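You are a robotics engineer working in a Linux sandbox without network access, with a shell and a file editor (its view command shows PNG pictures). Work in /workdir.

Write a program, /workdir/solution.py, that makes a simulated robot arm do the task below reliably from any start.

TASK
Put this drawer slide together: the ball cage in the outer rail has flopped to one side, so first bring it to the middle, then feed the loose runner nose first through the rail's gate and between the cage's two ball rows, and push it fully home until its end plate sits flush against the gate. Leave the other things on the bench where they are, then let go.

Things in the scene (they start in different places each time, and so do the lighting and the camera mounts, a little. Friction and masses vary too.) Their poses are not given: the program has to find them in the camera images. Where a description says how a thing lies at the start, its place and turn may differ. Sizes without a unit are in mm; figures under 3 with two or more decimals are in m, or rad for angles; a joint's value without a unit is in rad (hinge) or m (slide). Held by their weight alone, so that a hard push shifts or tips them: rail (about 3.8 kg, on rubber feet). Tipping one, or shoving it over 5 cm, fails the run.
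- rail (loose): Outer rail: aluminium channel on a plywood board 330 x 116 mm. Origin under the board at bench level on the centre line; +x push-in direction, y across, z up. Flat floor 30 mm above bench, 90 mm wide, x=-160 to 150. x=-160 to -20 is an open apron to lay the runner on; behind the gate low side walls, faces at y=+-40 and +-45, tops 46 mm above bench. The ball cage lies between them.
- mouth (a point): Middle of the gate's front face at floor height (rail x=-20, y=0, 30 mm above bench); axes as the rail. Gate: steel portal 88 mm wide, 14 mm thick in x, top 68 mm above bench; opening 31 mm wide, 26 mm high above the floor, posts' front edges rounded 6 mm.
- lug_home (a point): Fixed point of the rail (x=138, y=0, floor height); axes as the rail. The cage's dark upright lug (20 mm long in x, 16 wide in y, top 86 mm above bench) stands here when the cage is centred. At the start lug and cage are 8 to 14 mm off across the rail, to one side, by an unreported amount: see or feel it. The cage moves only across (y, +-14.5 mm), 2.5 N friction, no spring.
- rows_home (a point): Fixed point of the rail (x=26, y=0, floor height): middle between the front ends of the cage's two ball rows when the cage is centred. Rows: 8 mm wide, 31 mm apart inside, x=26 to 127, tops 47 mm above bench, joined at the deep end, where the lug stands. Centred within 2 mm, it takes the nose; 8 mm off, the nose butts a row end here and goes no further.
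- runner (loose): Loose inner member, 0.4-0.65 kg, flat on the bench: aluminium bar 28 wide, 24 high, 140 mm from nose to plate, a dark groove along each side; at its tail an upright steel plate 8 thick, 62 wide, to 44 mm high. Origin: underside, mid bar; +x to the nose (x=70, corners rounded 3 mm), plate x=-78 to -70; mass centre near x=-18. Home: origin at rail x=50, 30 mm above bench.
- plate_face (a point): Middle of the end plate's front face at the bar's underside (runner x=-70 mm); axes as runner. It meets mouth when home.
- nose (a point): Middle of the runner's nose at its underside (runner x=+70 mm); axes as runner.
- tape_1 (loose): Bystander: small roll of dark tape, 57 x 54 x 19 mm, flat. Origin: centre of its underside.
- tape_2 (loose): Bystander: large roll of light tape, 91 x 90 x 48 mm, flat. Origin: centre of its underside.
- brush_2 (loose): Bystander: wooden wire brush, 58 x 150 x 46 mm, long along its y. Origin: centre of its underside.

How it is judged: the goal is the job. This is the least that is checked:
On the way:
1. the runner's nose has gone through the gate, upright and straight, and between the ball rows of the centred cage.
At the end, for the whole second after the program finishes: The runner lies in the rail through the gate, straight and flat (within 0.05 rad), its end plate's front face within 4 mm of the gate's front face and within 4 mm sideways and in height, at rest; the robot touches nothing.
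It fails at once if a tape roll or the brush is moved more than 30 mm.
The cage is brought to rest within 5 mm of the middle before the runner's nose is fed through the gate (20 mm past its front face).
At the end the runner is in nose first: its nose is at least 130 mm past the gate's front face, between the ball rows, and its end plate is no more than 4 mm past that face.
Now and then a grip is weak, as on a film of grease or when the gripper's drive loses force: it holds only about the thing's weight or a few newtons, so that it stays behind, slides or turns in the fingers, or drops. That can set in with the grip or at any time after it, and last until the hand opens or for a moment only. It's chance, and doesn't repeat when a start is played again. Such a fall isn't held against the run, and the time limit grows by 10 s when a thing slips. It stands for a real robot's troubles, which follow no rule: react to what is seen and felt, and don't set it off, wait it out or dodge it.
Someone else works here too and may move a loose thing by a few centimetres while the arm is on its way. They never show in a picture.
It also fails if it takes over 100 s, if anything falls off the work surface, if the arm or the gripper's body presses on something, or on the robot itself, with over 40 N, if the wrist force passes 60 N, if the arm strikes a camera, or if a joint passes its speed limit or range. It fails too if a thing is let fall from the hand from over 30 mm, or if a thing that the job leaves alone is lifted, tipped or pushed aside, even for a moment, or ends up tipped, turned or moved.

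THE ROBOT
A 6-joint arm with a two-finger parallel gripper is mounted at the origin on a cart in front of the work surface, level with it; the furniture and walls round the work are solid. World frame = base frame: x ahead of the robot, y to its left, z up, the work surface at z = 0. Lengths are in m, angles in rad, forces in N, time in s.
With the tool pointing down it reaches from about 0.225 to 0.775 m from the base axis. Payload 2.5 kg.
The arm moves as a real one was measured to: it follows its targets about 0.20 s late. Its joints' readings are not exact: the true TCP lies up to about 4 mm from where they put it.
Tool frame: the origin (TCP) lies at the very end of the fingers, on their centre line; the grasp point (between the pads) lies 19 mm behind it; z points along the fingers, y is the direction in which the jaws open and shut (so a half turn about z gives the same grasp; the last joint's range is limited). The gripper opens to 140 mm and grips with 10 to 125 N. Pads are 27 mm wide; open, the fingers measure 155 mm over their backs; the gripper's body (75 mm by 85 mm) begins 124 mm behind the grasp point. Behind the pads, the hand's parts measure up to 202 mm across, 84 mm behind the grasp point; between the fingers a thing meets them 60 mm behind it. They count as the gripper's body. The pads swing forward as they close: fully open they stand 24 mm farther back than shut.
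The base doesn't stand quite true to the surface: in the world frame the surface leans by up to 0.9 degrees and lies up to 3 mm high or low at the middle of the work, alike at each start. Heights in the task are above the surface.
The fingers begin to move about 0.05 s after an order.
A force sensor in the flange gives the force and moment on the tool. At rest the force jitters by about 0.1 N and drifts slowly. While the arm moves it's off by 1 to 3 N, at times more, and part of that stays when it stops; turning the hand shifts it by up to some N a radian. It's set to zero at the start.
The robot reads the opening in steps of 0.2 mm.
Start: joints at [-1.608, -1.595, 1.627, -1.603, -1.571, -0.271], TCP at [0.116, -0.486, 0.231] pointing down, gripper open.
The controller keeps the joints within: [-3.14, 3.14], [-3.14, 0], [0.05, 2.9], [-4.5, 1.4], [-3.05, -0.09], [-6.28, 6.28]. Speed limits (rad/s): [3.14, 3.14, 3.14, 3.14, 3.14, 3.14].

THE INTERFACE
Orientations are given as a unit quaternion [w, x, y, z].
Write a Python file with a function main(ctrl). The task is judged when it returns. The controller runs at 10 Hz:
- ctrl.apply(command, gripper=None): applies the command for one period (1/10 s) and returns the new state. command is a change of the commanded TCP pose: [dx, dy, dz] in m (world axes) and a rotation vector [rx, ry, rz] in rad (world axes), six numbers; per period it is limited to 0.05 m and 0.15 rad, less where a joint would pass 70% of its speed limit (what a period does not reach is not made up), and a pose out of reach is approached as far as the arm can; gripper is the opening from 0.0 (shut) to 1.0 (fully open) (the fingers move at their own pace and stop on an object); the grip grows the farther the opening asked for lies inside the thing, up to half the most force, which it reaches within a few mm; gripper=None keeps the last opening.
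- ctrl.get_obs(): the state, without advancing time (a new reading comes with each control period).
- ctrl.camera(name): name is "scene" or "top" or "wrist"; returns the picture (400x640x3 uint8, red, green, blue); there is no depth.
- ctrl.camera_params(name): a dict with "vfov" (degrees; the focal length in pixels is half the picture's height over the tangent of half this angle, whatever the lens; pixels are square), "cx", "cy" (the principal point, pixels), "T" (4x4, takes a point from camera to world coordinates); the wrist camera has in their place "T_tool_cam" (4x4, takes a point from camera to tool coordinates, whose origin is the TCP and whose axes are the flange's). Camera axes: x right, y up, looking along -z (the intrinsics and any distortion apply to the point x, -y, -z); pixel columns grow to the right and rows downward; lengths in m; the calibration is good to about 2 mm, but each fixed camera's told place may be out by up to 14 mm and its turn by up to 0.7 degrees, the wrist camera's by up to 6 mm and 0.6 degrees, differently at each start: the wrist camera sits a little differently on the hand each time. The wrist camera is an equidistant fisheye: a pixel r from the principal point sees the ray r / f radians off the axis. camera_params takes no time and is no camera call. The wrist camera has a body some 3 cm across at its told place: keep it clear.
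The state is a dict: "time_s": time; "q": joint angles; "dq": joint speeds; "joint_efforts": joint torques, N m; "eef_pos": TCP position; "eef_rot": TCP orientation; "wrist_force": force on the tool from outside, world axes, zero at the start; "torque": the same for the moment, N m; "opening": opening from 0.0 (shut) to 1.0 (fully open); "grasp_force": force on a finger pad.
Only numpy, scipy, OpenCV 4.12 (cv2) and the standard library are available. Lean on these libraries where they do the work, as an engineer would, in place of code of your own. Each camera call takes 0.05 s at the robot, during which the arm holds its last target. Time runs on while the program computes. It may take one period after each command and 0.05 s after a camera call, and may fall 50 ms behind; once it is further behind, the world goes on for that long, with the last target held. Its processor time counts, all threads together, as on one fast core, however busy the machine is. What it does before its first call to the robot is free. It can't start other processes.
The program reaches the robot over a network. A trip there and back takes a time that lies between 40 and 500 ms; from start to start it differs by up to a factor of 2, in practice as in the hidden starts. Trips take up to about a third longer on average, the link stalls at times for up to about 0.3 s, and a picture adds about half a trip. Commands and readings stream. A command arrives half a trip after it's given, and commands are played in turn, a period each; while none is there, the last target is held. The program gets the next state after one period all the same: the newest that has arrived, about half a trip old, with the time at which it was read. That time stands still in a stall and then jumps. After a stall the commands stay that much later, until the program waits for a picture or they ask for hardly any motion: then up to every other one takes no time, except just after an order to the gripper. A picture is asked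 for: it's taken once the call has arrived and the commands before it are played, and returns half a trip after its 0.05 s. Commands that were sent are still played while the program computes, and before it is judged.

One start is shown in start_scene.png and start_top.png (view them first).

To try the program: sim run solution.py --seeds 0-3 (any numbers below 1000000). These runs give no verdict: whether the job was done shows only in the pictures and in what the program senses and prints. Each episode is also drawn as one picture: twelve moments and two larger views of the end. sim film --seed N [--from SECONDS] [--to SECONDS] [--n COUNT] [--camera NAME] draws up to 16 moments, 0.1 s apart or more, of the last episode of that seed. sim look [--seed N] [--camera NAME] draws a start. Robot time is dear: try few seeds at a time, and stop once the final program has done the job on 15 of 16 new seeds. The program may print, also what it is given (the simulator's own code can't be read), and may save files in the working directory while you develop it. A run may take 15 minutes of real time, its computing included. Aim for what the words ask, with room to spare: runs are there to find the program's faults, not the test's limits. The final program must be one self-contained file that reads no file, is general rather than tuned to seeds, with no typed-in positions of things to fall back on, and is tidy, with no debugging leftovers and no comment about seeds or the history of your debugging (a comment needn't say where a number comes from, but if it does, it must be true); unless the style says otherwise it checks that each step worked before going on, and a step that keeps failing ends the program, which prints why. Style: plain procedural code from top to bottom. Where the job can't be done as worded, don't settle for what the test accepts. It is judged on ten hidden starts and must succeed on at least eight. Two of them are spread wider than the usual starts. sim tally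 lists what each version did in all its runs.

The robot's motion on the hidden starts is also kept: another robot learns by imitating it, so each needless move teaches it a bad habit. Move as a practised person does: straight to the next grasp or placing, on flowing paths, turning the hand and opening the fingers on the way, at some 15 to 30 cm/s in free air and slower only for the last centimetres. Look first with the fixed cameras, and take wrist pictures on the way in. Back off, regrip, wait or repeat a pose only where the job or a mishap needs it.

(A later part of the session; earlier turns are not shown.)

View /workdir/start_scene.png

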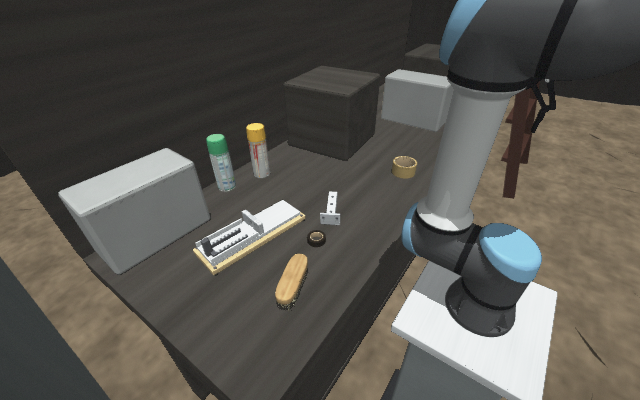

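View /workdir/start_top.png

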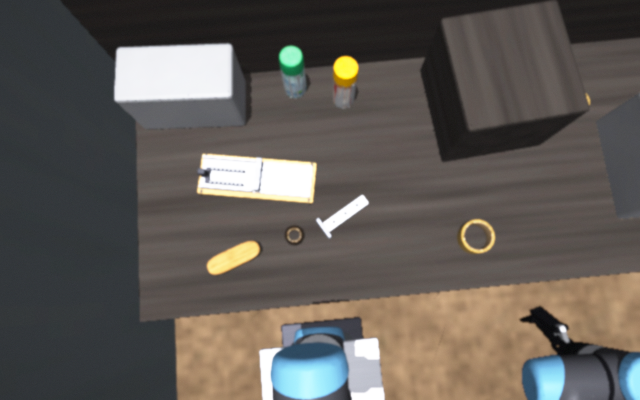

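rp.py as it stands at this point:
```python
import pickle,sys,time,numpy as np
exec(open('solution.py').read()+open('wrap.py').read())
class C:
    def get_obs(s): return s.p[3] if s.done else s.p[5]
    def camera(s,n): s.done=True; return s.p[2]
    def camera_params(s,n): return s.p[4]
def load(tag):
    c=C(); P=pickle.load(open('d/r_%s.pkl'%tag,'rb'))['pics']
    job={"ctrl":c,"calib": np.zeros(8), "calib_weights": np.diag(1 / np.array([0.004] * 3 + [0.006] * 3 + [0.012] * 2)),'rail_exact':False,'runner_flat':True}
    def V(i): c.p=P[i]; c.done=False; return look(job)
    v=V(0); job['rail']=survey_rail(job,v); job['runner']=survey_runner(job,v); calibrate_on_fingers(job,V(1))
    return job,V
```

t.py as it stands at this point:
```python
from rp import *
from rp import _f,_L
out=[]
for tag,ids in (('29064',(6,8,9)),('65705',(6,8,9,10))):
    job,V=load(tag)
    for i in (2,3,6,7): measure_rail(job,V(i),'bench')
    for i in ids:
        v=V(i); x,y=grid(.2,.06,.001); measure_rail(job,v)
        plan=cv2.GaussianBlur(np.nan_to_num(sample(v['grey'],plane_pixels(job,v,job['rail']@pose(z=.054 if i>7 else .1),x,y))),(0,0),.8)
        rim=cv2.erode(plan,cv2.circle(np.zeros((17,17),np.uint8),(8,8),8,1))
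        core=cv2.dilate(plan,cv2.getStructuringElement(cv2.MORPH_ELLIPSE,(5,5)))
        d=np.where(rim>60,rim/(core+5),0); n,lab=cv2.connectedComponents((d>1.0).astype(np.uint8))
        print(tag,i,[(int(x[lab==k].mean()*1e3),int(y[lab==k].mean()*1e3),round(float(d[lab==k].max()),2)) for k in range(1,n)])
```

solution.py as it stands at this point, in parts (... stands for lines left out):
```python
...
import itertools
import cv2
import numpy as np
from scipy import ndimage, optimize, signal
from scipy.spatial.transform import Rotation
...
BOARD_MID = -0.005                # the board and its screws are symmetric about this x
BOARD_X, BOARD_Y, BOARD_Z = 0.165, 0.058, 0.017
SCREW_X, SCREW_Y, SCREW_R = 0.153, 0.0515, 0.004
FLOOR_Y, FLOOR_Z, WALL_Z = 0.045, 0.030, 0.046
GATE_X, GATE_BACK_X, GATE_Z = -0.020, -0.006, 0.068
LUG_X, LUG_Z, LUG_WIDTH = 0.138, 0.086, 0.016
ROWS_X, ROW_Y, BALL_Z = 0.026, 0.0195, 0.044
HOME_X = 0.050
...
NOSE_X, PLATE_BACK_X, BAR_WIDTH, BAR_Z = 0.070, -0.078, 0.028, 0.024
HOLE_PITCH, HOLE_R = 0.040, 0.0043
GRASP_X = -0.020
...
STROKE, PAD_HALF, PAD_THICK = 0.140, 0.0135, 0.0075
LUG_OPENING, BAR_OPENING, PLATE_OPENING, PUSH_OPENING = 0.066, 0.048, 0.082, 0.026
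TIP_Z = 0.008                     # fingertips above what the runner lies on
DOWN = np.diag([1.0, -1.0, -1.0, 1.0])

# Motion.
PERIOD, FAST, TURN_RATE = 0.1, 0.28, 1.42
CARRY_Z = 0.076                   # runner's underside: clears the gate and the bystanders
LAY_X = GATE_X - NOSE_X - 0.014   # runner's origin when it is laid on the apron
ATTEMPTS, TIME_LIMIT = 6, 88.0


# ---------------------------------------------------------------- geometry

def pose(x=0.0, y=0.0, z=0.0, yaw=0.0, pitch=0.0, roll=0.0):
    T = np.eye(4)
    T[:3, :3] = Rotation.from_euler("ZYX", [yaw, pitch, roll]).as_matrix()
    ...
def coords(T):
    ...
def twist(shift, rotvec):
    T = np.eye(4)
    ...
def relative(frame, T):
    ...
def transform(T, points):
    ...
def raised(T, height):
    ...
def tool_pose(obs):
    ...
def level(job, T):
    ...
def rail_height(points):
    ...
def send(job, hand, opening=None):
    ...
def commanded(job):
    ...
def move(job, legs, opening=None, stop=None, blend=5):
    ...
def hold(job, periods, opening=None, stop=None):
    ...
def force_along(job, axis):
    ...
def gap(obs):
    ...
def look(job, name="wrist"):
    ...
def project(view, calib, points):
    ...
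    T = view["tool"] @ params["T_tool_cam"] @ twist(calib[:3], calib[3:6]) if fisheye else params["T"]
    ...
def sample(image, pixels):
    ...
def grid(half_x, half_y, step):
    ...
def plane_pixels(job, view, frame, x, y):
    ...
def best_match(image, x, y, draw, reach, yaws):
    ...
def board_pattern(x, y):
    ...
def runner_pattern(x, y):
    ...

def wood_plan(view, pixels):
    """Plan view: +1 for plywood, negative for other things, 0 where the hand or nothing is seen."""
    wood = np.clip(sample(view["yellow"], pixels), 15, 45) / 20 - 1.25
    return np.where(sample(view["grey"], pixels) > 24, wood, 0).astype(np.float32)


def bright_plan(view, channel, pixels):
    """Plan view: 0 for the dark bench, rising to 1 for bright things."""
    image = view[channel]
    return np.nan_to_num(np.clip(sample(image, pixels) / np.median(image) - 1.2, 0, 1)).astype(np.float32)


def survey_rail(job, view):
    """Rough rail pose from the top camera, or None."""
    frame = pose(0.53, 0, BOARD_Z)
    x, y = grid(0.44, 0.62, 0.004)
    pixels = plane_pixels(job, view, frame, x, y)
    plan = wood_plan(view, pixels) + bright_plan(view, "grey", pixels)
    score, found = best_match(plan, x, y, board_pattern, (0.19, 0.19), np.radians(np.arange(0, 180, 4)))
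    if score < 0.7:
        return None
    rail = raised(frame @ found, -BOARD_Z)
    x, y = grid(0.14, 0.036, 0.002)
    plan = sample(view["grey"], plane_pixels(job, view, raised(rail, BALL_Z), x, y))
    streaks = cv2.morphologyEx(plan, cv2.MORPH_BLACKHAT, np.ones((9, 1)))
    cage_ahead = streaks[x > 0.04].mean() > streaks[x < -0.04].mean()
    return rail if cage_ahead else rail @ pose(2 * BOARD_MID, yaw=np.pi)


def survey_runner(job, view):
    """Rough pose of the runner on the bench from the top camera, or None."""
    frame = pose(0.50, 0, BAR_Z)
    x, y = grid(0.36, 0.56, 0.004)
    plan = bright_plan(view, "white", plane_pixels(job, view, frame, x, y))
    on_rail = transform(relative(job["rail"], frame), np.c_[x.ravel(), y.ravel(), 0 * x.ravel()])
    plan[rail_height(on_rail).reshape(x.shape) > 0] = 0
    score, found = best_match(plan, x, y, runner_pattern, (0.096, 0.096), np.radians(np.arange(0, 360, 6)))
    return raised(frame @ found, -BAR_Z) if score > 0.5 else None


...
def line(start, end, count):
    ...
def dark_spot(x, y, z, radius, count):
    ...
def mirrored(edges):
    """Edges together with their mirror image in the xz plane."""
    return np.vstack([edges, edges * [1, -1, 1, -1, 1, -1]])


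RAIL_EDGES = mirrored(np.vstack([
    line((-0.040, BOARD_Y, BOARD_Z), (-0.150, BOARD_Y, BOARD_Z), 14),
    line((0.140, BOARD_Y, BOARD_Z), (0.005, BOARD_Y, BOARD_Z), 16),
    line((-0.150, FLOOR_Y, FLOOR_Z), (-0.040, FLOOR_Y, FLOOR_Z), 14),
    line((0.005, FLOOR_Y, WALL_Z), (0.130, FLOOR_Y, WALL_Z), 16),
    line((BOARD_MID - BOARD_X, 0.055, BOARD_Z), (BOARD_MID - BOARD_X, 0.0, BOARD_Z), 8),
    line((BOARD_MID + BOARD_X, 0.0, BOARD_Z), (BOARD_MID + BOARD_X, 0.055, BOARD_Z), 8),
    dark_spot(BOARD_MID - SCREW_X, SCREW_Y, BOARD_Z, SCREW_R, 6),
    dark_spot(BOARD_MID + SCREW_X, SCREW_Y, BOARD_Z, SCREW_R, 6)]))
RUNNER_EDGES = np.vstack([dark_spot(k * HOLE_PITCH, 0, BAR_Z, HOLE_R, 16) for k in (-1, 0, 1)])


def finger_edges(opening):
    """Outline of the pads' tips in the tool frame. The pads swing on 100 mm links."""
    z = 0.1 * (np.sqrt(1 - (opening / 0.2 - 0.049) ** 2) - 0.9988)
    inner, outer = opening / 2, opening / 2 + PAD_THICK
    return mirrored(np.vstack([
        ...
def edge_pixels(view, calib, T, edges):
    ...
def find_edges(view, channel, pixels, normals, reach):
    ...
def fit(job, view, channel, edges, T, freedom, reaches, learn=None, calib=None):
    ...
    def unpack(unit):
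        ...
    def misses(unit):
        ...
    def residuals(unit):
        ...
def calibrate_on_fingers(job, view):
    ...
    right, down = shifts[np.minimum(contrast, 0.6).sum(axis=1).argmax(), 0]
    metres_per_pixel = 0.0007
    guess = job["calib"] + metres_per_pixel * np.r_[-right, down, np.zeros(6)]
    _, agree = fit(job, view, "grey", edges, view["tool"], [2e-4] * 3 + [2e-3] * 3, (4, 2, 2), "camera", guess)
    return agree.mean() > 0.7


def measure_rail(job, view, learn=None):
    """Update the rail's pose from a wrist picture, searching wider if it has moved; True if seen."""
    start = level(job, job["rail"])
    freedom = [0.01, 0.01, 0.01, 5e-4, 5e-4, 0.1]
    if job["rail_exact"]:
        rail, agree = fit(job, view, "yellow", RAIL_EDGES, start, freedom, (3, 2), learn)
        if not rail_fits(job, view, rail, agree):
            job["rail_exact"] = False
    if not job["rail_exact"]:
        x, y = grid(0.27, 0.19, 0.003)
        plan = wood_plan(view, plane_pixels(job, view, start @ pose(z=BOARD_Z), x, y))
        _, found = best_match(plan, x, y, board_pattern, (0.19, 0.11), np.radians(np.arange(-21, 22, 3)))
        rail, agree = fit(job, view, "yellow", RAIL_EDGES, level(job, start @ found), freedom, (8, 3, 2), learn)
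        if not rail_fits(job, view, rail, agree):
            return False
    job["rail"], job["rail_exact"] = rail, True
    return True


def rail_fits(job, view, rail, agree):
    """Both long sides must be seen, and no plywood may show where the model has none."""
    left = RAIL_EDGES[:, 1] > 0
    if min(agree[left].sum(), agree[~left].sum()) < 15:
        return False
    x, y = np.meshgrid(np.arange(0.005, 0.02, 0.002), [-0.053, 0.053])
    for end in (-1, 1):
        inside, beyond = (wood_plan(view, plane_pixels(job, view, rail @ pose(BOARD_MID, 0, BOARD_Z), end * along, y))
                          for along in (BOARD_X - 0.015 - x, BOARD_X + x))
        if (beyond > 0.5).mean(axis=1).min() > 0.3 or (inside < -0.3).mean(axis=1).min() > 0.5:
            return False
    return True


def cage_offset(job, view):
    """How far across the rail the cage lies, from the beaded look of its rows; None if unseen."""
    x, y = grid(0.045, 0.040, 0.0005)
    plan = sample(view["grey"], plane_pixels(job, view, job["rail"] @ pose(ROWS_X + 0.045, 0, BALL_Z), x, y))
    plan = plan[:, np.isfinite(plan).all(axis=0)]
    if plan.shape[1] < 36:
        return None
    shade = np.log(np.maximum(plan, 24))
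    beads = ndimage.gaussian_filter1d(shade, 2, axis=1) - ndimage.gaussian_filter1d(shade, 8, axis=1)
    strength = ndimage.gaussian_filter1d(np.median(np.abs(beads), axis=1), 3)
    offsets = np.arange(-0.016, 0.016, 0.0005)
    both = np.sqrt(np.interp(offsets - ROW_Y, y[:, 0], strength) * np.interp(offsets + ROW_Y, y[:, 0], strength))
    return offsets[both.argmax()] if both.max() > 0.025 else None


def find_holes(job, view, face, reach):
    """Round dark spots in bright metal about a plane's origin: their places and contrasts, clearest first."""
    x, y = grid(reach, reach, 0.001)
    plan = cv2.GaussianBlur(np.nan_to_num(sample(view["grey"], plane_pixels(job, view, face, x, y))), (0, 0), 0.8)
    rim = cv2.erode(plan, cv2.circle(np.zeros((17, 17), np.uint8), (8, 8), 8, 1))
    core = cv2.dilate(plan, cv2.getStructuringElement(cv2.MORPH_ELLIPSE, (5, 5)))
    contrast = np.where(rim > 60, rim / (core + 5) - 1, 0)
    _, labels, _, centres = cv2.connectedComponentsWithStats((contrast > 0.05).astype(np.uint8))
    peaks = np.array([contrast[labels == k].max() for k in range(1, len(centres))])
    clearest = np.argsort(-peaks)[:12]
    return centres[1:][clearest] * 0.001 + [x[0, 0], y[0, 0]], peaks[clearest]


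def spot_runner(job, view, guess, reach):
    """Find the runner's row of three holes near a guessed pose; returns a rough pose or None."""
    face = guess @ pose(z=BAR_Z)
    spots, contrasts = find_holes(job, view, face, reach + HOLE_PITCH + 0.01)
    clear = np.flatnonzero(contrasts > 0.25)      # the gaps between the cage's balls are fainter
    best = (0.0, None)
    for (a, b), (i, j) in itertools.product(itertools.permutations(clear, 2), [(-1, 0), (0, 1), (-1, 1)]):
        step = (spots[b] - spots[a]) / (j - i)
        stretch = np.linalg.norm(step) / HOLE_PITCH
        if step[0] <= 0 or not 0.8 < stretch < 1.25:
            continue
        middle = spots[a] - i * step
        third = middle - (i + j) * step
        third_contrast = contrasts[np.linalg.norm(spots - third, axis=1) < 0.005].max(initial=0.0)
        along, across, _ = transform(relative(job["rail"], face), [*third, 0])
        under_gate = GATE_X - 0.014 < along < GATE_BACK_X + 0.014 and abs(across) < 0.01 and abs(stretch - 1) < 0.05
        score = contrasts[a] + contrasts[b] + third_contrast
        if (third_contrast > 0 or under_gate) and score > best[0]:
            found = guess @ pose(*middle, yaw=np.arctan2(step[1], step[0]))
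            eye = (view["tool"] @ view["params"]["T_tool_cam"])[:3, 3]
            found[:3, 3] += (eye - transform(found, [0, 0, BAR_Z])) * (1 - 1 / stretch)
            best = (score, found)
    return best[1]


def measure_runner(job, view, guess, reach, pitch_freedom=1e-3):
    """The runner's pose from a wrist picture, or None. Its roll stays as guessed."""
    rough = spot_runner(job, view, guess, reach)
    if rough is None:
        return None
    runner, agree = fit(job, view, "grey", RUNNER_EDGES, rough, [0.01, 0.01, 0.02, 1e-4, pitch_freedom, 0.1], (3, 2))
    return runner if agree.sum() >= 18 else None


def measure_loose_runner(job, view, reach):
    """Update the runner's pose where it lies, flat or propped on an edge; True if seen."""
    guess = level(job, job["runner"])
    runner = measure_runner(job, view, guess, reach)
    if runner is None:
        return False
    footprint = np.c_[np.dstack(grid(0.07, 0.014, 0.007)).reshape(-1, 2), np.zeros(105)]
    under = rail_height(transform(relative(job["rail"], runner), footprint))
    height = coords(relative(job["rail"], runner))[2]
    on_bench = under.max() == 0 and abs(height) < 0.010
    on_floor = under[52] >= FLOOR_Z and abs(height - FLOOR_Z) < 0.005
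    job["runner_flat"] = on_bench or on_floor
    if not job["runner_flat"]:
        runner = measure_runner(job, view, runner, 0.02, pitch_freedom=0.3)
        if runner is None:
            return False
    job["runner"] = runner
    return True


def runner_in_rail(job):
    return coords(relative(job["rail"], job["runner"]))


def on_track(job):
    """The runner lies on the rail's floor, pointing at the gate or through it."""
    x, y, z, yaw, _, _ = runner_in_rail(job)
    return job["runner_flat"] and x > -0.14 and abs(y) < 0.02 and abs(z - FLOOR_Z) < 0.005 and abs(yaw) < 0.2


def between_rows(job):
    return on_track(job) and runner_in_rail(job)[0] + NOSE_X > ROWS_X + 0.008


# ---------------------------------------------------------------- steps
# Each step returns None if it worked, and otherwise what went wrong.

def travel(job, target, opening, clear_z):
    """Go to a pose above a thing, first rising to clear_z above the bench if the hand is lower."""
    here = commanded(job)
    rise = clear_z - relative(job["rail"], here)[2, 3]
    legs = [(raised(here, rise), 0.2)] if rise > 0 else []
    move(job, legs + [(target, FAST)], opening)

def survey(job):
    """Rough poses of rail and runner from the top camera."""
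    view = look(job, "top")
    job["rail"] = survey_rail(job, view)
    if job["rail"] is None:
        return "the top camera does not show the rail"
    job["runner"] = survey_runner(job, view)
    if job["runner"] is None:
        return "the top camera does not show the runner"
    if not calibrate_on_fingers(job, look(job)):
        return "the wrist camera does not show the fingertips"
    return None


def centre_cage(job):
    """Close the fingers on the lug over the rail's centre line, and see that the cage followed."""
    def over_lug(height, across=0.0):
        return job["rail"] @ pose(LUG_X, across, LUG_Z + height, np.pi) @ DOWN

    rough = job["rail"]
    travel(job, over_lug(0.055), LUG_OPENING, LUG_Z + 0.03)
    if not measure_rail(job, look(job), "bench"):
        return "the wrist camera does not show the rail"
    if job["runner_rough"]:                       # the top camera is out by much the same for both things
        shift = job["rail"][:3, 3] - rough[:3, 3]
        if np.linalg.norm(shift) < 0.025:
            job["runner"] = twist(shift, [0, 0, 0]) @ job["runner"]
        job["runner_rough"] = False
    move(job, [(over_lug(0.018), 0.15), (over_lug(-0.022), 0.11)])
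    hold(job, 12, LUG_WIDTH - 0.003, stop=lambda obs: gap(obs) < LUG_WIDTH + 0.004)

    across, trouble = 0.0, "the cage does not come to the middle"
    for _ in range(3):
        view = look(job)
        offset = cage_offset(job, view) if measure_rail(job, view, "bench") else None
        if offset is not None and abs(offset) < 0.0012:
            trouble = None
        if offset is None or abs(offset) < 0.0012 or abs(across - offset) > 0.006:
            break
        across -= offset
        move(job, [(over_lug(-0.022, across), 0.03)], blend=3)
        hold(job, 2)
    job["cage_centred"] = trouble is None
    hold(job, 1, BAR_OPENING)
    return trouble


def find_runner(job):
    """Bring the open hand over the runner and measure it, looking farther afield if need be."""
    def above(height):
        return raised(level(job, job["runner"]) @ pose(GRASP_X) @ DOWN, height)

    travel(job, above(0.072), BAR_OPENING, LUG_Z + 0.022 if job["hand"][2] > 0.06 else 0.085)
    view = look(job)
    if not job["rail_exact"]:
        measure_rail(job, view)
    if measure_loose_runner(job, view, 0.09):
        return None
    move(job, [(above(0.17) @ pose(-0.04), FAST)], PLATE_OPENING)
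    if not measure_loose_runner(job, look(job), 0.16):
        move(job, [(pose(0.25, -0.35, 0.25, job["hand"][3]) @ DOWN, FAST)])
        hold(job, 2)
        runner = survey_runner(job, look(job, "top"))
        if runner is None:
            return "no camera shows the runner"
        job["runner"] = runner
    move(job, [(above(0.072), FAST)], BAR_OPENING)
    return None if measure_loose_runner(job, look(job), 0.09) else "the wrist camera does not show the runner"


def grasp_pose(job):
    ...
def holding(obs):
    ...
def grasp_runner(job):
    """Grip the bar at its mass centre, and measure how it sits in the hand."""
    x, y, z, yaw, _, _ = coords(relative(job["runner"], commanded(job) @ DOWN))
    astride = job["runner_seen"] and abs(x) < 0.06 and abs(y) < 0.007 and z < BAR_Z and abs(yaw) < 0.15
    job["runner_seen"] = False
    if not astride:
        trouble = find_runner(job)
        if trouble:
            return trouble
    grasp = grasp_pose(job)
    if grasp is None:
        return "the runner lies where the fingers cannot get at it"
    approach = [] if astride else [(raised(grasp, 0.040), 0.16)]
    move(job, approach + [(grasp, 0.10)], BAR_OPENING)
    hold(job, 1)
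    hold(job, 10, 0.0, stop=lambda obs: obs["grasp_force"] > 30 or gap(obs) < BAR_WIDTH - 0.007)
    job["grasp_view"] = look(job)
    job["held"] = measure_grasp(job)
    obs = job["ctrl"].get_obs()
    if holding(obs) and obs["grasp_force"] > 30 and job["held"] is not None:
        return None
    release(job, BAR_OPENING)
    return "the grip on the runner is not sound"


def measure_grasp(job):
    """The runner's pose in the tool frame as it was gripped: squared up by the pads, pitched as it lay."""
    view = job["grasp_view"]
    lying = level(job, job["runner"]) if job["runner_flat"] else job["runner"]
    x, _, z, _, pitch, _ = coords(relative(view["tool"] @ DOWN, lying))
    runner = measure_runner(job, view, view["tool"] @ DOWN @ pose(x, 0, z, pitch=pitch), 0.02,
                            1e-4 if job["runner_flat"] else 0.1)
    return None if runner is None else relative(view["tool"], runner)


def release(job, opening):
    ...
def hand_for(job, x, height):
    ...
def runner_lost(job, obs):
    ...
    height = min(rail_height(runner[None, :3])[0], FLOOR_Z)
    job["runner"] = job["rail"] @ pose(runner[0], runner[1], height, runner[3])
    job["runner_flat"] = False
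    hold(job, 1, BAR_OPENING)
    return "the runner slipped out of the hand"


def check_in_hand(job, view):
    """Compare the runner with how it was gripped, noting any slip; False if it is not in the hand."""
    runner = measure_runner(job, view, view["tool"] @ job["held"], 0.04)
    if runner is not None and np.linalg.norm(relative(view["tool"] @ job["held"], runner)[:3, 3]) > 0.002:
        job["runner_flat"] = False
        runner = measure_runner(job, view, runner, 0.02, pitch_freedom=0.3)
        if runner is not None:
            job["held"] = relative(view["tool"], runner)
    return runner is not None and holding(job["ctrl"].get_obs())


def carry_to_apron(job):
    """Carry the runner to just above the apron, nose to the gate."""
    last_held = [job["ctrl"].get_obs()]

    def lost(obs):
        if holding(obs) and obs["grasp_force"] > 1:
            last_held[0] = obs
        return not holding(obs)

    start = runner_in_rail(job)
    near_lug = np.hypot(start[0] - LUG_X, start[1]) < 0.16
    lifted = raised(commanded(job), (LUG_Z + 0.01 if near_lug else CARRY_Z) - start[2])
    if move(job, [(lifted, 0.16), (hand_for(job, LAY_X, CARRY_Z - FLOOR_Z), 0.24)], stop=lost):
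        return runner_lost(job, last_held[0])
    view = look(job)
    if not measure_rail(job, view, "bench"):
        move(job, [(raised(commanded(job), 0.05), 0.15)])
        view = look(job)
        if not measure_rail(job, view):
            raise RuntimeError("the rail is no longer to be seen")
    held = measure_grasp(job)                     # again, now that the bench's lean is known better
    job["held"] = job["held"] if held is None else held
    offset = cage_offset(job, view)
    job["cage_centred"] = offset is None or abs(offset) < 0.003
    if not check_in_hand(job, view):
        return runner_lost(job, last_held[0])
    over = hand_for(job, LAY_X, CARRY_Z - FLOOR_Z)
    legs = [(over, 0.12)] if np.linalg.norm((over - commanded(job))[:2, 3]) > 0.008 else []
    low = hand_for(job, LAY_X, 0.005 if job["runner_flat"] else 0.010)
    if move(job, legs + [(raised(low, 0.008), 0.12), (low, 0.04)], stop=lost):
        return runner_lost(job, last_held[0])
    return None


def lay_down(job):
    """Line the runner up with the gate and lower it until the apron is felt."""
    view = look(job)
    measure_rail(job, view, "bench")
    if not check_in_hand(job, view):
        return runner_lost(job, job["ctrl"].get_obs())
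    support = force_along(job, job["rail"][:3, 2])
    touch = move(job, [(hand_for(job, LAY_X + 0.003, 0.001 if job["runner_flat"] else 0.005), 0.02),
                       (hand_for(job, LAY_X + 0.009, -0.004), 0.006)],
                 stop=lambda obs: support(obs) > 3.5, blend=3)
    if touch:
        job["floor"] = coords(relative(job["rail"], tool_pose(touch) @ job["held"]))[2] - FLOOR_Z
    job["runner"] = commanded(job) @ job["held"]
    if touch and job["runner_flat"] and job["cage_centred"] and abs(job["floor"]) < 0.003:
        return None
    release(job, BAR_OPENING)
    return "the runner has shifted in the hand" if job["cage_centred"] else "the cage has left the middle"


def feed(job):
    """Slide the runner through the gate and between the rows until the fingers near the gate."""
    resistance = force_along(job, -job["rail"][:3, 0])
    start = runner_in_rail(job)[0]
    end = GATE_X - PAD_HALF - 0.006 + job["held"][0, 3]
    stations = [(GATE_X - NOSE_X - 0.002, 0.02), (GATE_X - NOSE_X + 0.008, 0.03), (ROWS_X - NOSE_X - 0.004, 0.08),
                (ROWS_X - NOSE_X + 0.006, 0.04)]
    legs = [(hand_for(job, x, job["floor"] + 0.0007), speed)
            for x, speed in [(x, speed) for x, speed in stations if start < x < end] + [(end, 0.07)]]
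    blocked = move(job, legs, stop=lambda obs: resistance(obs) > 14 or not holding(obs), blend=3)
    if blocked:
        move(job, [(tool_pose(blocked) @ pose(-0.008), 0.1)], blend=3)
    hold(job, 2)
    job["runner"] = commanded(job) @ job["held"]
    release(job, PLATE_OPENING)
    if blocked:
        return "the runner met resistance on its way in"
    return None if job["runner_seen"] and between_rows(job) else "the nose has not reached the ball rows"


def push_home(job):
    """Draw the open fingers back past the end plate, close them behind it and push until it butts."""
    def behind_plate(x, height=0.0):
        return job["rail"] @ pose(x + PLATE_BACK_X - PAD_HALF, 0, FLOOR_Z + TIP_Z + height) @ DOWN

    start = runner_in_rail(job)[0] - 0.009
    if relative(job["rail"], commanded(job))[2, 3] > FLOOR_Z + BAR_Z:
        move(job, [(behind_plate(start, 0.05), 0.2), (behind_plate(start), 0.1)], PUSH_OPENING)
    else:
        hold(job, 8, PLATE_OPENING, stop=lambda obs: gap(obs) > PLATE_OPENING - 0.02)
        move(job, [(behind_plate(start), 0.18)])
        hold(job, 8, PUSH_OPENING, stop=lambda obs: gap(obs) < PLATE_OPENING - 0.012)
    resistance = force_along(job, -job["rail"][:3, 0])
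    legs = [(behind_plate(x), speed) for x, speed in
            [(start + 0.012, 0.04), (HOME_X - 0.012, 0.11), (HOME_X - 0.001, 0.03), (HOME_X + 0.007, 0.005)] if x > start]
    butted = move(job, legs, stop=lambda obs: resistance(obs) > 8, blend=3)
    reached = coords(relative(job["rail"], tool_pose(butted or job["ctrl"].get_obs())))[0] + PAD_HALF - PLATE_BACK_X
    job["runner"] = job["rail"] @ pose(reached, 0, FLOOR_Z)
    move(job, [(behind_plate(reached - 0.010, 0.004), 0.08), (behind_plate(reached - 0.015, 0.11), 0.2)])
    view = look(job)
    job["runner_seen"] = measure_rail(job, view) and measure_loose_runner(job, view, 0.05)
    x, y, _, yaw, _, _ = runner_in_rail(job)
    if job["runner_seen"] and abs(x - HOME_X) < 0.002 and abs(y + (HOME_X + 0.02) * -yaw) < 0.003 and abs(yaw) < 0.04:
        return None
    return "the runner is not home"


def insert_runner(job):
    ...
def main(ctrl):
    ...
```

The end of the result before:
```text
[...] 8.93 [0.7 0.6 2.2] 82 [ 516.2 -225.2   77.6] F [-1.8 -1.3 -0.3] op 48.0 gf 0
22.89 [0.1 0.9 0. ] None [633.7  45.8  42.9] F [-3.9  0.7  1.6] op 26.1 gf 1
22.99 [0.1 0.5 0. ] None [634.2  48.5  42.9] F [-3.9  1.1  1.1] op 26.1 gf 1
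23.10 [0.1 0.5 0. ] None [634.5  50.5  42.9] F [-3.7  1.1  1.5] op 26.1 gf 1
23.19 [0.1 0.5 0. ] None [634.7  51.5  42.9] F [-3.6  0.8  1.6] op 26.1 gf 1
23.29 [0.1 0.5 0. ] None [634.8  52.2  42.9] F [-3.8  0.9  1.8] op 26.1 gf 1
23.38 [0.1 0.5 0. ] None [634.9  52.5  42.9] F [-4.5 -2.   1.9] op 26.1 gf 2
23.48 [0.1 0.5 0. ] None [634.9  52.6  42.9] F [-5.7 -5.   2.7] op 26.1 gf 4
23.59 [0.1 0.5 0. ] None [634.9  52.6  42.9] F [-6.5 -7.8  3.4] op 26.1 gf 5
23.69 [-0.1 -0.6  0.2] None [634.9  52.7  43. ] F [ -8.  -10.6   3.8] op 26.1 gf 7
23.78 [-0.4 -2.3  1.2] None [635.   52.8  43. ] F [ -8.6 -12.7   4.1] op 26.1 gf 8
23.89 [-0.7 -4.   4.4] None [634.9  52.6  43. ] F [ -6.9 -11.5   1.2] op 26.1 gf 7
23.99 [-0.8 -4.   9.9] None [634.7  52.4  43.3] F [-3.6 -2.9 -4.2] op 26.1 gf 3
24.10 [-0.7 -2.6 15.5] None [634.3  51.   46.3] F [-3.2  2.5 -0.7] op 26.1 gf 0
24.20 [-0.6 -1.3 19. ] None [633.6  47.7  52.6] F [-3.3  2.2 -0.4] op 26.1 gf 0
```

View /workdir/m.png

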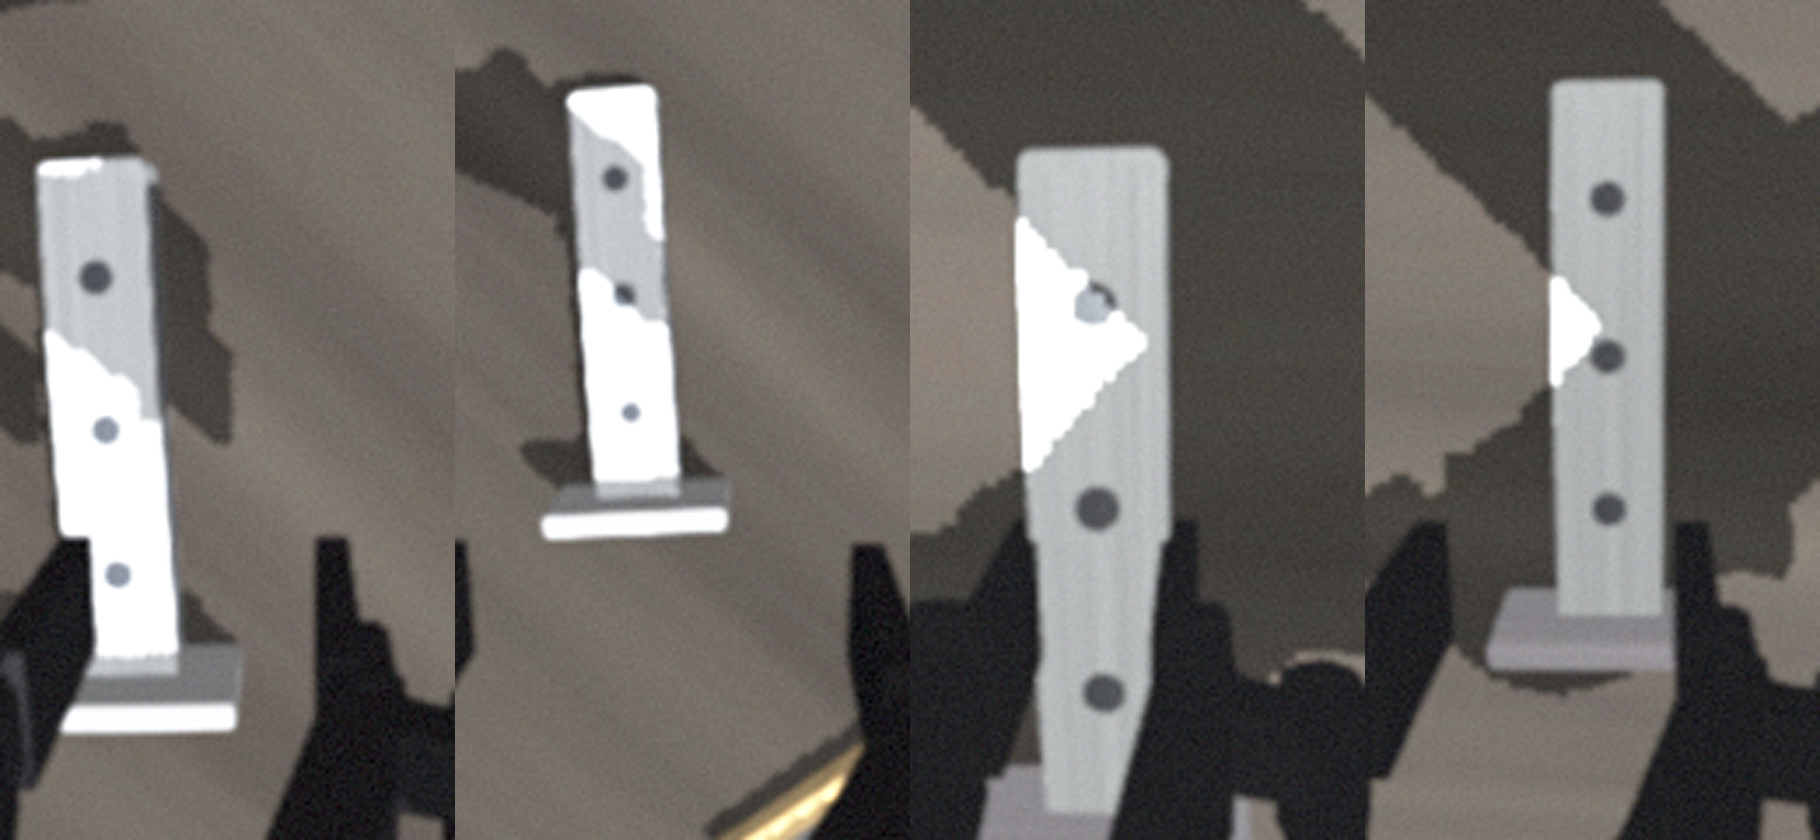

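```bash
cd /workdir; python3 - <<'E'
s=open('solution.py').read()
def R(a,b):
    global s
    assert s.count(a)==1,(s.count(a),a); s=s.replace(a,b)
def F(name,nxt,new):
    global s
    a=s.index("def "+name+"("); b=s.index(nxt,a+5); s=s[:a]+new+s[b:]
F("bright_plan","def survey_rail",'''def bright_plan(view, channel, pixels):
    """Plan view: 0 for the dark bench, rising to 1 for bright things."""
    plan = np.nan_to_num(sample(view[channel], pixels))
    bench = np.percentile(plan[plan > HAND_GREY], 65)
    return np.clip((plan / bench - 1.15) / 0.45, 0, 1).astype(np.float32)


''')
F("survey_runner","# ------",'''def match_runner(job, view, centre, reach, yaws):
    """Rough pose of the runner on the bench from its outline, within `reach` (x, y) of a pose; or None."""
    face = centre @ pose(z=BAR_Z)
    x, y = grid(reach[0] + 0.096, reach[1] + 0.096, 0.004)
    plan = bright_plan(view, "white", plane_pixels(job, view, face, x, y))
    in_rail = transform(relative(job["rail"], face), np.c_[x.ravel(), y.ravel(), 0 * x.ravel()])
    plan[rail_height(in_rail).reshape(x.shape) > 0] = 0
    score, found = best_match(plan, x, y, runner_pattern, (0.096, 0.096), yaws)
    return centre @ found if score > 0.45 else None


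def survey_runner(job, view):
    """Rough pose of the runner from the top camera, or None."""
    return match_runner(job, view, WORK_MIDDLE, (0.26, 0.46), np.radians(np.arange(0, 360, 6)))


''')
R('''    frame = pose(0.53, 0, BOARD_Z)
    x, y = grid(0.44''','''    frame = WORK_MIDDLE @ pose(z=BOARD_Z)
    x, y = grid(0.46''')
R('''ATTEMPTS, TIME_LIMIT = 6, 88.0
''','''ATTEMPTS, TIME_LIMIT = 6, 84.0

# Pictures.
WORK_MIDDLE = np.array([[1, 0, 0, 0.52], [0, 1, 0, 0], [0, 0, 1, 0], [0, 0, 0, 1.0]])   # of the area searched
HAND_GREY = 24                    # only the black hand is darker than this
''')
s=s.replace('pixels) > 24','pixels) > HAND_GREY').replace('[0] > 24','[0] > HAND_GREY').replace('np.maximum(plan, 24)','np.maximum(plan, HAND_GREY)')
R('''RUNNER_EDGES = np.vstack([dark_spot(k * HOLE_PITCH, 0, BAR_Z, HOLE_R, 16) for k in (-1, 0, 1)])
''','''HOLE_EDGES = np.vstack([dark_spot(k * HOLE_PITCH, 0, BAR_Z, HOLE_R, 16) for k in (-1, 0, 1)])
RUNNER_EDGES = np.vstack([HOLE_EDGES, mirrored(np.vstack([
    line((0.064, BAR_WIDTH / 2, BAR_Z), (0.002, BAR_WIDTH / 2, BAR_Z), 9),
    line((NOSE_X, 0.0, BAR_Z), (NOSE_X, 0.010, BAR_Z), 5)]))])
''')
F("measure_rail","def rail_fits",'''def measure_rail(job, view, learn=None):
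    """Update the rail's pose from a wrist picture, searching wider if it has moved; True if seen."""
    start = level(job, job["rail"])
    freedom = [0.01, 0.01, 0.01, 5e-4, 5e-4, 0.1]
    if job["rail_exact"]:
        rail, agree = fit(job, view, "yellow", RAIL_EDGES, start, freedom, (5, 2), learn)
        if rail_fits(job, view, rail, agree):
            job["rail"] = rail
            return True
    x, y = grid(0.27, 0.19, 0.003)
    plan = wood_plan(view, plane_pixels(job, view, start @ pose(z=BOARD_Z), x, y))
    _, found = best_match(plan, x, y, board_pattern, (0.19, 0.11), np.radians(np.arange(-21, 22, 3)))
    rail, agree = fit(job, view, "yellow", RAIL_EDGES, level(job, start @ found), freedom, (8, 3, 2), learn)
    if not rail_fits(job, view, rail, agree):
        return False
    job["rail"], job["rail_exact"] = rail, True
    return True


''')
F("find_holes","def runner_in_rail",'''def find_holes(job, view, face, reach):
    """Places of the clearest round dark spots in bright metal, about a plane's origin."""
    x, y = grid(reach, reach, 0.001)
    plan = cv2.GaussianBlur(np.nan_to_num(sample(view["white"], plane_pixels(job, view, face, x, y))), (0, 0), 0.8)
    rim = cv2.erode(plan, cv2.circle(np.zeros((15, 15), np.uint8), (7, 7), 7, 1))
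    core = cv2.dilate(plan, cv2.getStructuringElement(cv2.MORPH_ELLIPSE, (5, 5)))
    contrast = np.where(rim > 60, rim / (core + 5) - 1, 0)
    _, labels, _, centres = cv2.connectedComponentsWithStats((contrast > 0.08).astype(np.uint8))
    spots = centres[1:] * 0.001 + [x[0, 0], y[0, 0]]
    peaks = np.array([contrast[labels == k].max() for k in range(1, len(centres))])
    along, across, _ = transform(relative(job["rail"], face), np.c_[spots, np.zeros(len(spots))]).T
    on_rows = (along > ROWS_X - 0.014) & (along < LUG_X + 0.02) & (np.abs(np.abs(across) - 0.024) < 0.016)
    return spots[~on_rows][np.argsort(-peaks[~on_rows])[:8]]


def hole_evidence(job, view, centre):
    """Positive if a hole shows at a pose's origin, negative if none does, 0 if the place is hidden."""
    along, across, height = relative(job["rail"], centre)[:3, 3]
    angle = np.linspace(0, 2 * np.pi, 16, endpoint=False)
    radii = np.array([[0.002], [0.007]])
    inner, outer = sample(view["white"], plane_pixels(job, view, centre, radii * np.cos(angle), radii * np.sin(angle)))
    hidden = ~(np.minimum(inner, outer) > HAND_GREY)
    if hidden.sum() > 9:
        return 0.0
    evidence = min(np.median(np.log(outer[~hidden] / inner[~hidden])), 0.5) - 0.06
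    under_gate = GATE_X - 0.012 < along < GATE_BACK_X + 0.012 and abs(across) < 0.01 and height < GATE_Z
    return max(evidence, 0.0) if under_gate else evidence


def spot_runner(job, view, guess, reach):
    """Find the runner's row of three holes, two of them clear, near a guessed pose; a rough pose or None."""
    spots = find_holes(job, view, guess @ pose(z=BAR_Z), reach + HOLE_PITCH + 0.01)
    eye = (view["tool"] @ view["params"]["T_tool_cam"])[:3, 3]
    best = (-np.inf, None)
    for (a, b), (i, j) in itertools.product(itertools.permutations(spots, 2), [(-1, 0), (0, 1), (-1, 1)]):
        step = (b - a) / (j - i)
        stretch = np.linalg.norm(step) / HOLE_PITCH
        if step[0] <= 0 or not 0.8 < stretch < 1.25:
            continue
        middle = a - i * step
        found = guess @ pose(*middle, yaw=np.arctan2(step[1], step[0]))
        found[:3, 3] += (eye - transform(found, [0, 0, BAR_Z])) * (1 - 1 / stretch)
        evidence = [hole_evidence(job, view, found @ pose(k * HOLE_PITCH, 0, BAR_Z)) for k in (-1, 0, 1)]
        score = sum(evidence) - np.linalg.norm(middle) - abs(stretch - 1)
        if min(evidence) >= 0 and score > best[0]:
            best = (score, found)
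    return best[1]


def measure_runner(job, view, guess, reach, pitch_freedom=1e-3):
    """The runner's pose from a wrist picture, or None. Its roll stays as guessed."""
    freedom = np.array([0.01, 0.01, 0.02, 1e-4, pitch_freedom, 0.1])
    rough = spot_runner(job, view, guess, reach)
    if rough is not None:
        runner, agree = fit(job, view, "white", HOLE_EDGES, rough, freedom, (3, 2))
        if agree.sum() >= 18:
            return runner
    freedom[2] = 0.002                            # without clear holes the picture says little about height
    runner, agree = fit(job, view, "white", RUNNER_EDGES, guess, freedom, (6, 3, 2))
    return runner if agree.sum() >= 25 else None


def measure_loose_runner(job, view, reach):
    """Update the runner's pose where it lies, flat or propped on an edge; True if seen."""
    guess = level(job, job["runner"])
    runner = measure_runner(job, view, guess, reach)
    if runner is None:
        guess = match_runner(job, view, guess, (reach, reach), np.radians(np.arange(-48, 49, 4)))
        runner = None if guess is None else measure_runner(job, view, guess, 0.01)
    if runner is None:
        return False
    in_rail = relative(job["rail"], runner)
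    under = rail_height(transform(in_rail, np.c_[np.linspace(-0.076, 0.068, 19), np.zeros((19, 2))]))
    on_bench = under.max() == 0 and in_rail[2, 3] < 0.012
    on_floor = under[6:].min() >= FLOOR_Z and abs(in_rail[2, 3] - FLOOR_Z) < 0.007
    job["runner_flat"] = bool(on_bench or on_floor)
    if job["runner_flat"]:
        support, doubt = (0.0, 0.003) if on_bench else (FLOOR_Z, 0.0)
        job["runner"] = raised(runner, np.clip(in_rail[2, 3], support - doubt, support + doubt) - in_rail[2, 3])
    else:
        propped = measure_runner(job, view, runner, 0.02, pitch_freedom=0.3)
        job["runner"] = runner if propped is None else propped
    return True


''')
R('''    view = look(job)
    if not job["rail_exact"]:
        measure_rail(job, view)
    if measure_loose_runner(job, view, 0.09):''','''    if look_at_runner(job, 0.09):''')
R('if not measure_loose_runner(job, look(job), 0.16):','if not look_at_runner(job, 0.16):')
R('None if measure_loose_runner(job, look(job), 0.09) else','None if look_at_runner(job, 0.09) else')
R('''def find_runner(job):''','''def look_at_runner(job, reach):
    """Take a wrist picture and measure the loose runner, and the rail too if the hand is over it."""
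    view = look(job)
    x, y, _ = relative(job["rail"], view["tool"])[:3, 3]
    if abs(x) < BOARD_X + 0.02 and abs(y) < BOARD_Y:
        measure_rail(job, view)
    job["runner_seen"] = measure_loose_runner(job, view, reach)
    return job["runner_seen"]


def find_runner(job):''')
R('''    view = look(job)
    measure_rail(job, view)
    job["runner_seen"] = measure_loose_runner(job, view, 0.08)
''','''    look_at_runner(job, 0.08)
''')
R('''    job["runner_seen"] = False
    if not astride:''','''    if not astride:''')
R('''    grasp = grasp_pose(job)
''','''    job["runner_seen"] = False
    grasp = grasp_pose(job)
''')
F("check_in_hand","def carry_to",'''def check_in_hand(job, view):
    """Measure the runner in the hand again; if it has slipped it no longer counts as lying flat."""
    expected = view["tool"] @ job["held"]
    runner = measure_runner(job, view, expected, 0.05)
    if runner is not None and np.linalg.norm(relative(expected, runner)[:3, 3]) > 0.003:
        job["runner_flat"] = False
        runner = measure_runner(job, view, runner, 0.02, pitch_freedom=0.3)
    if runner is not None:
        job["held"] = relative(view["tool"], runner)


''')
R('''    if not measure_rail(job, view, "bench"):
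        move(job, [(raised(commanded(job), 0.05), 0.15)])
        view = look(job)
        if not measure_rail(job, view):
            raise RuntimeError("the rail is no longer to be seen")
''','''    if not holding(job["ctrl"].get_obs()):
        return runner_lost(job, last_held[0])
    if not measure_rail(job, view, "bench"):
        move(job, [(raised(commanded(job), 0.05), 0.15)])
        view = look(job)
        if not measure_rail(job, view):
            raise RuntimeError("the wrist camera no longer shows the rail")
''')
R('''    if not check_in_hand(job, view):
        return runner_lost(job, last_held[0])
''','''    check_in_hand(job, view)
''')
R('''    measure_rail(job, view, "bench")
    if not check_in_hand(job, view):
        return runner_lost(job, job["ctrl"].get_obs())
''','''    if not holding(job["ctrl"].get_obs()):
        return runner_lost(job, job["ctrl"].get_obs())
    measure_rail(job, view, "bench")
    check_in_hand(job, view)
''')
R('''(behind_plate(reached - 0.010, 0.004), 0.08), (behind_plate(reached - 0.015, 0.11), 0.2)])
    view = look(job)
    job["runner_seen"] = measure_rail(job, view) and measure_loose_runner(job, view, 0.05)
    x, y, _, yaw, _, _ = runner_in_rail(job)
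    if job["runner_seen"] and abs(x - HOME_X) < 0.002 and abs(y + (HOME_X + 0.02) * -yaw) < 0.003 and abs(yaw) < 0.04:
        return None
    return "the runner is not home"''','''(behind_plate(reached - 0.012), 0.05), (behind_plate(reached - 0.016, 0.10), 0.2)])
    seen = look_at_runner(job, 0.05)
    x, y, _, yaw, _, _ = runner_in_rail(job)
    home = abs(x - HOME_X) < (0.003 if butted else 0.0015) and abs(y) < 0.004 and abs(yaw) < 0.04
    return None if home and (seen or butted) else "the runner is not home"''')
R('return None if job["runner_seen"] and between_rows(job) else','return None if between_rows(job) else')
open('solution.py','w').write(s)
E
cat > t.py <<'E'
from rp import *
from rp import _f,_L
import rp
for tag,hov,gr,rest in (('05526',(4,5,6),(7,),(8,9,10,11)),('05638',(4,6,7),(5,8,11),(15,16,17,18)),('29064',(4,),(5,),(6,7,8,9)),('65705',(4,),(5,),(6,7,8,9))):
  for nohole in (0,1):
    job,V=load(tag); _L['ev'].clear()
    if nohole: keep=rp.spot_runner; rp.spot_runner=lambda *a:None
    for i in (2,3): measure_rail(job,V(i),'bench')
    _L['ev'].clear(); r0=job['runner']
    for i in hov: job['runner']=r0; measure_loose_runner(job,V(i),.09)
    for i in gr: job['grasp_view']=V(i); job['held']=measure_grasp(job)
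    for i in rest[:2]: v=V(i); measure_rail(job,v,'bench'); job['held']=measure_grasp(job); check_in_hand(job,v)
    for i,x in zip(rest[2:],(-.019,.05)): v=V(i); measure_rail(job,v); job['runner']=job['rail']@pose(x,0,.03); measure_loose_runner(job,v,.08)
    print(tag,nohole); print('\n'.join(e for e in _L['ev'] if 'measure_rail' not in e))
    if nohole: rp.spot_runner=keep
E
python3 t.py; python3 - <<'E'
import re
s=open('/workdir/t.py').read()
exec(open('/workdir/t.py').read().split('for tag')[0]) if 0 else None
E
```

```text
05526 0
  8.8 measure_loose_runner -> True [521.6 -258.2 -0.6 | -135.37 0.76 0.42] in rail [-367.1 62.8 -2.5 | 143.82 0.00 0.00] flat True (78ms)
  9.9 measure_loose_runner -> True [522.0 -256.4 -1.1 | -134.67 0.75 0.43] in rail [-365.3 62.7 -3.0 | 144.52 -0.00 0.00] flat True (66ms)
 11.0 measure_loose_runner -> True [521.4 -256.6 2.3 | -135.17 0.76 0.42] in rail [-365.6 63.2 0.4 | 144.02 -0.00 0.00] flat True (74ms)
 12.5 measure_grasp -> [20.0 -0.2 8.9 | -0.18 -0.00 180.00] [20.0 0.2 -8.9 | 0.18 0.00 -0.00] (42ms)
 15.4 measure_grasp -> [20.1 -0.1 8.8 | -0.13 0.06 180.00] [20.1 0.1 -8.8 | 0.13 -0.06 -0.00] (41ms)
 15.4 check_in_hand -> None [20.1 0.2 -8.3 | -0.03 -0.06 0.00] flat True (56ms)
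 16.6 measure_grasp -> [20.0 -0.1 8.9 | -0.13 0.00 180.00] [20.0 0.1 -8.9 | 0.13 -0.00 -0.00] (39ms)
 16.6 check_in_hand -> None [20.1 0.1 -8.3 | -0.04 0.00 -0.00] flat True (50ms)
 20.2 measure_loose_runner -> True [638.1 73.6 34.7 | 80.89 -0.10 -1.14] in rail [-19.9 0.2 30.0 | 0.07 0.01 0.00] flat True (50ms)
 24.9 measure_loose_runner -> True [649.5 144.0 37.4 | 80.73 -0.11 -1.14] in rail [49.1 0.3 30.0 | -0.03 -0.00 0.00] flat True (73ms)
05526 1
  8.8 measure_loose_runner -> True [521.4 -256.2 2.9 | -134.42 0.75 0.43] in rail [-365.2 63.3 1.0 | 144.77 -0.00 0.00] flat True (308ms)
  9.9 measure_loose_runner -> True [520.8 -256.5 3.5 | -136.10 0.76 0.41] in rail [-365.5 63.8 1.6 | 143.09 -0.01 0.00] flat True (373ms)
 11.0 measure_loose_runner -> False [516.0 -244.0 0.0 | -138.00 0.00 0.00] in rail [-354.0 70.6 -1.9 | 141.19 -0.78 -0.38] flat True (301ms)
 12.5 measure_grasp -> [20.7 0.0 6.1 | -0.12 0.00 180.00] [20.7 -0.0 -6.1 | 0.12 -0.00 -0.00] (59ms)
 15.4 measure_grasp -> [20.7 0.1 6.0 | -0.05 0.05 180.00] [20.7 -0.1 -6.0 | 0.05 -0.05 -0.00] (60ms)
 15.4 check_in_hand -> None [20.3 0.2 -7.8 | 0.11 -0.05 -0.00] flat True (38ms)
 16.6 measure_grasp -> [20.7 0.1 6.1 | -0.03 -0.02 -180.00] [20.7 -0.1 -6.1 | 0.03 0.02 0.00] (57ms)
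 16.6 check_in_hand -> None [20.3 0.2 -7.8 | 0.11 0.01 0.00] flat True (37ms)
 20.2 measure_loose_runner -> True [638.0 73.6 34.7 | 80.95 -0.10 -1.14] in rail [-19.9 0.3 30.0 | 0.13 0.01 0.00] flat True (42ms)
 24.9 measure_loose_runner -> True [649.6 144.1 37.4 | 80.85 -0.10 -1.14] in rail [49.3 0.1 30.0 | 0.10 -0.01 0.00] flat True (41ms)
05638 0
  8.0 measure_loose_runner -> True [448.4 -234.0 1.9 | -177.06 1.10 -0.40] in rail [-169.2 217.3 3.0 | 90.95 0.00 0.00] flat True (65ms)
 10.1 measure_loose_runner -> True [448.1 -233.9 1.9 | -177.22 1.10 -0.40] in rail [-169.1 217.5 3.0 | 90.79 0.00 0.00] flat True (58ms)
 11.3 measure_loose_runner -> True [449.0 -233.8 1.4 | -177.07 1.10 -0.40] in rail [-169.1 216.7 2.5 | 90.94 0.00 0.00] flat True (64ms)
  9.7 measure_grasp -> [20.6 0.2 7.5 | 0.14 0.05 -180.00] [20.6 -0.2 -7.5 | -0.14 -0.05 0.00] (37ms)
 13.0 measure_grasp -> [20.8 0.2 7.6 | 0.36 0.05 -180.00] [20.8 -0.2 -7.6 | -0.36 -0.05 0.00] (39ms)
 16.3 measure_grasp -> [21.0 0.2 7.5 | 0.36 0.08 -180.00] [21.0 -0.2 -7.5 | -0.36 -0.08 0.00] (51ms)
 21.8 measure_grasp -> [20.9 0.2 7.8 | 0.38 -0.02 180.00] [20.9 -0.2 -7.8 | -0.38 0.02 -0.00] (47ms)
 21.8 check_in_hand -> None [20.7 0.0 -8.3 | -0.04 0.02 -0.00] flat True (50ms)
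 23.0 measure_grasp -> [20.9 0.2 7.9 | 0.38 -0.04 180.00] [20.9 -0.2 -7.9 | -0.38 0.04 -0.00] (44ms)
 23.0 check_in_hand -> None [20.5 0.0 -8.8 | -0.19 0.04 -0.00] flat True (51ms)
 26.5 measure_loose_runner -> True [659.1 -77.3 35.2 | 92.18 -0.02 -1.22] in rail [-17.2 0.5 30.0 | 0.27 -0.00 -0.00] flat True (54ms)
 31.6 measure_loose_runner -> True [657.0 -7.9 36.0 | 91.60 -0.03 -1.22] in rail [49.9 0.7 30.0 | -0.34 -0.00 -0.00] flat True (64ms)
Traceback (most recent call last):
  File "/workdir/t.py", line 12, in <module>
    for i in rest[:2]: v=V(i); measure_rail(job,v,'bench'); job['held']=measure_grasp(job); check_in_hand(job,v)
                                                                                            ~~~~~~~~~~~~~^^^^^^^
  File "<string>", line 882, in w
  File "<string>", line 723, in check_in_hand
ValueError: matmul: Input operand 1 does not have enough dimensions (has 0, gufunc core with signature (n?,k),(k,m?)->(n?,m?) requires 1)
```

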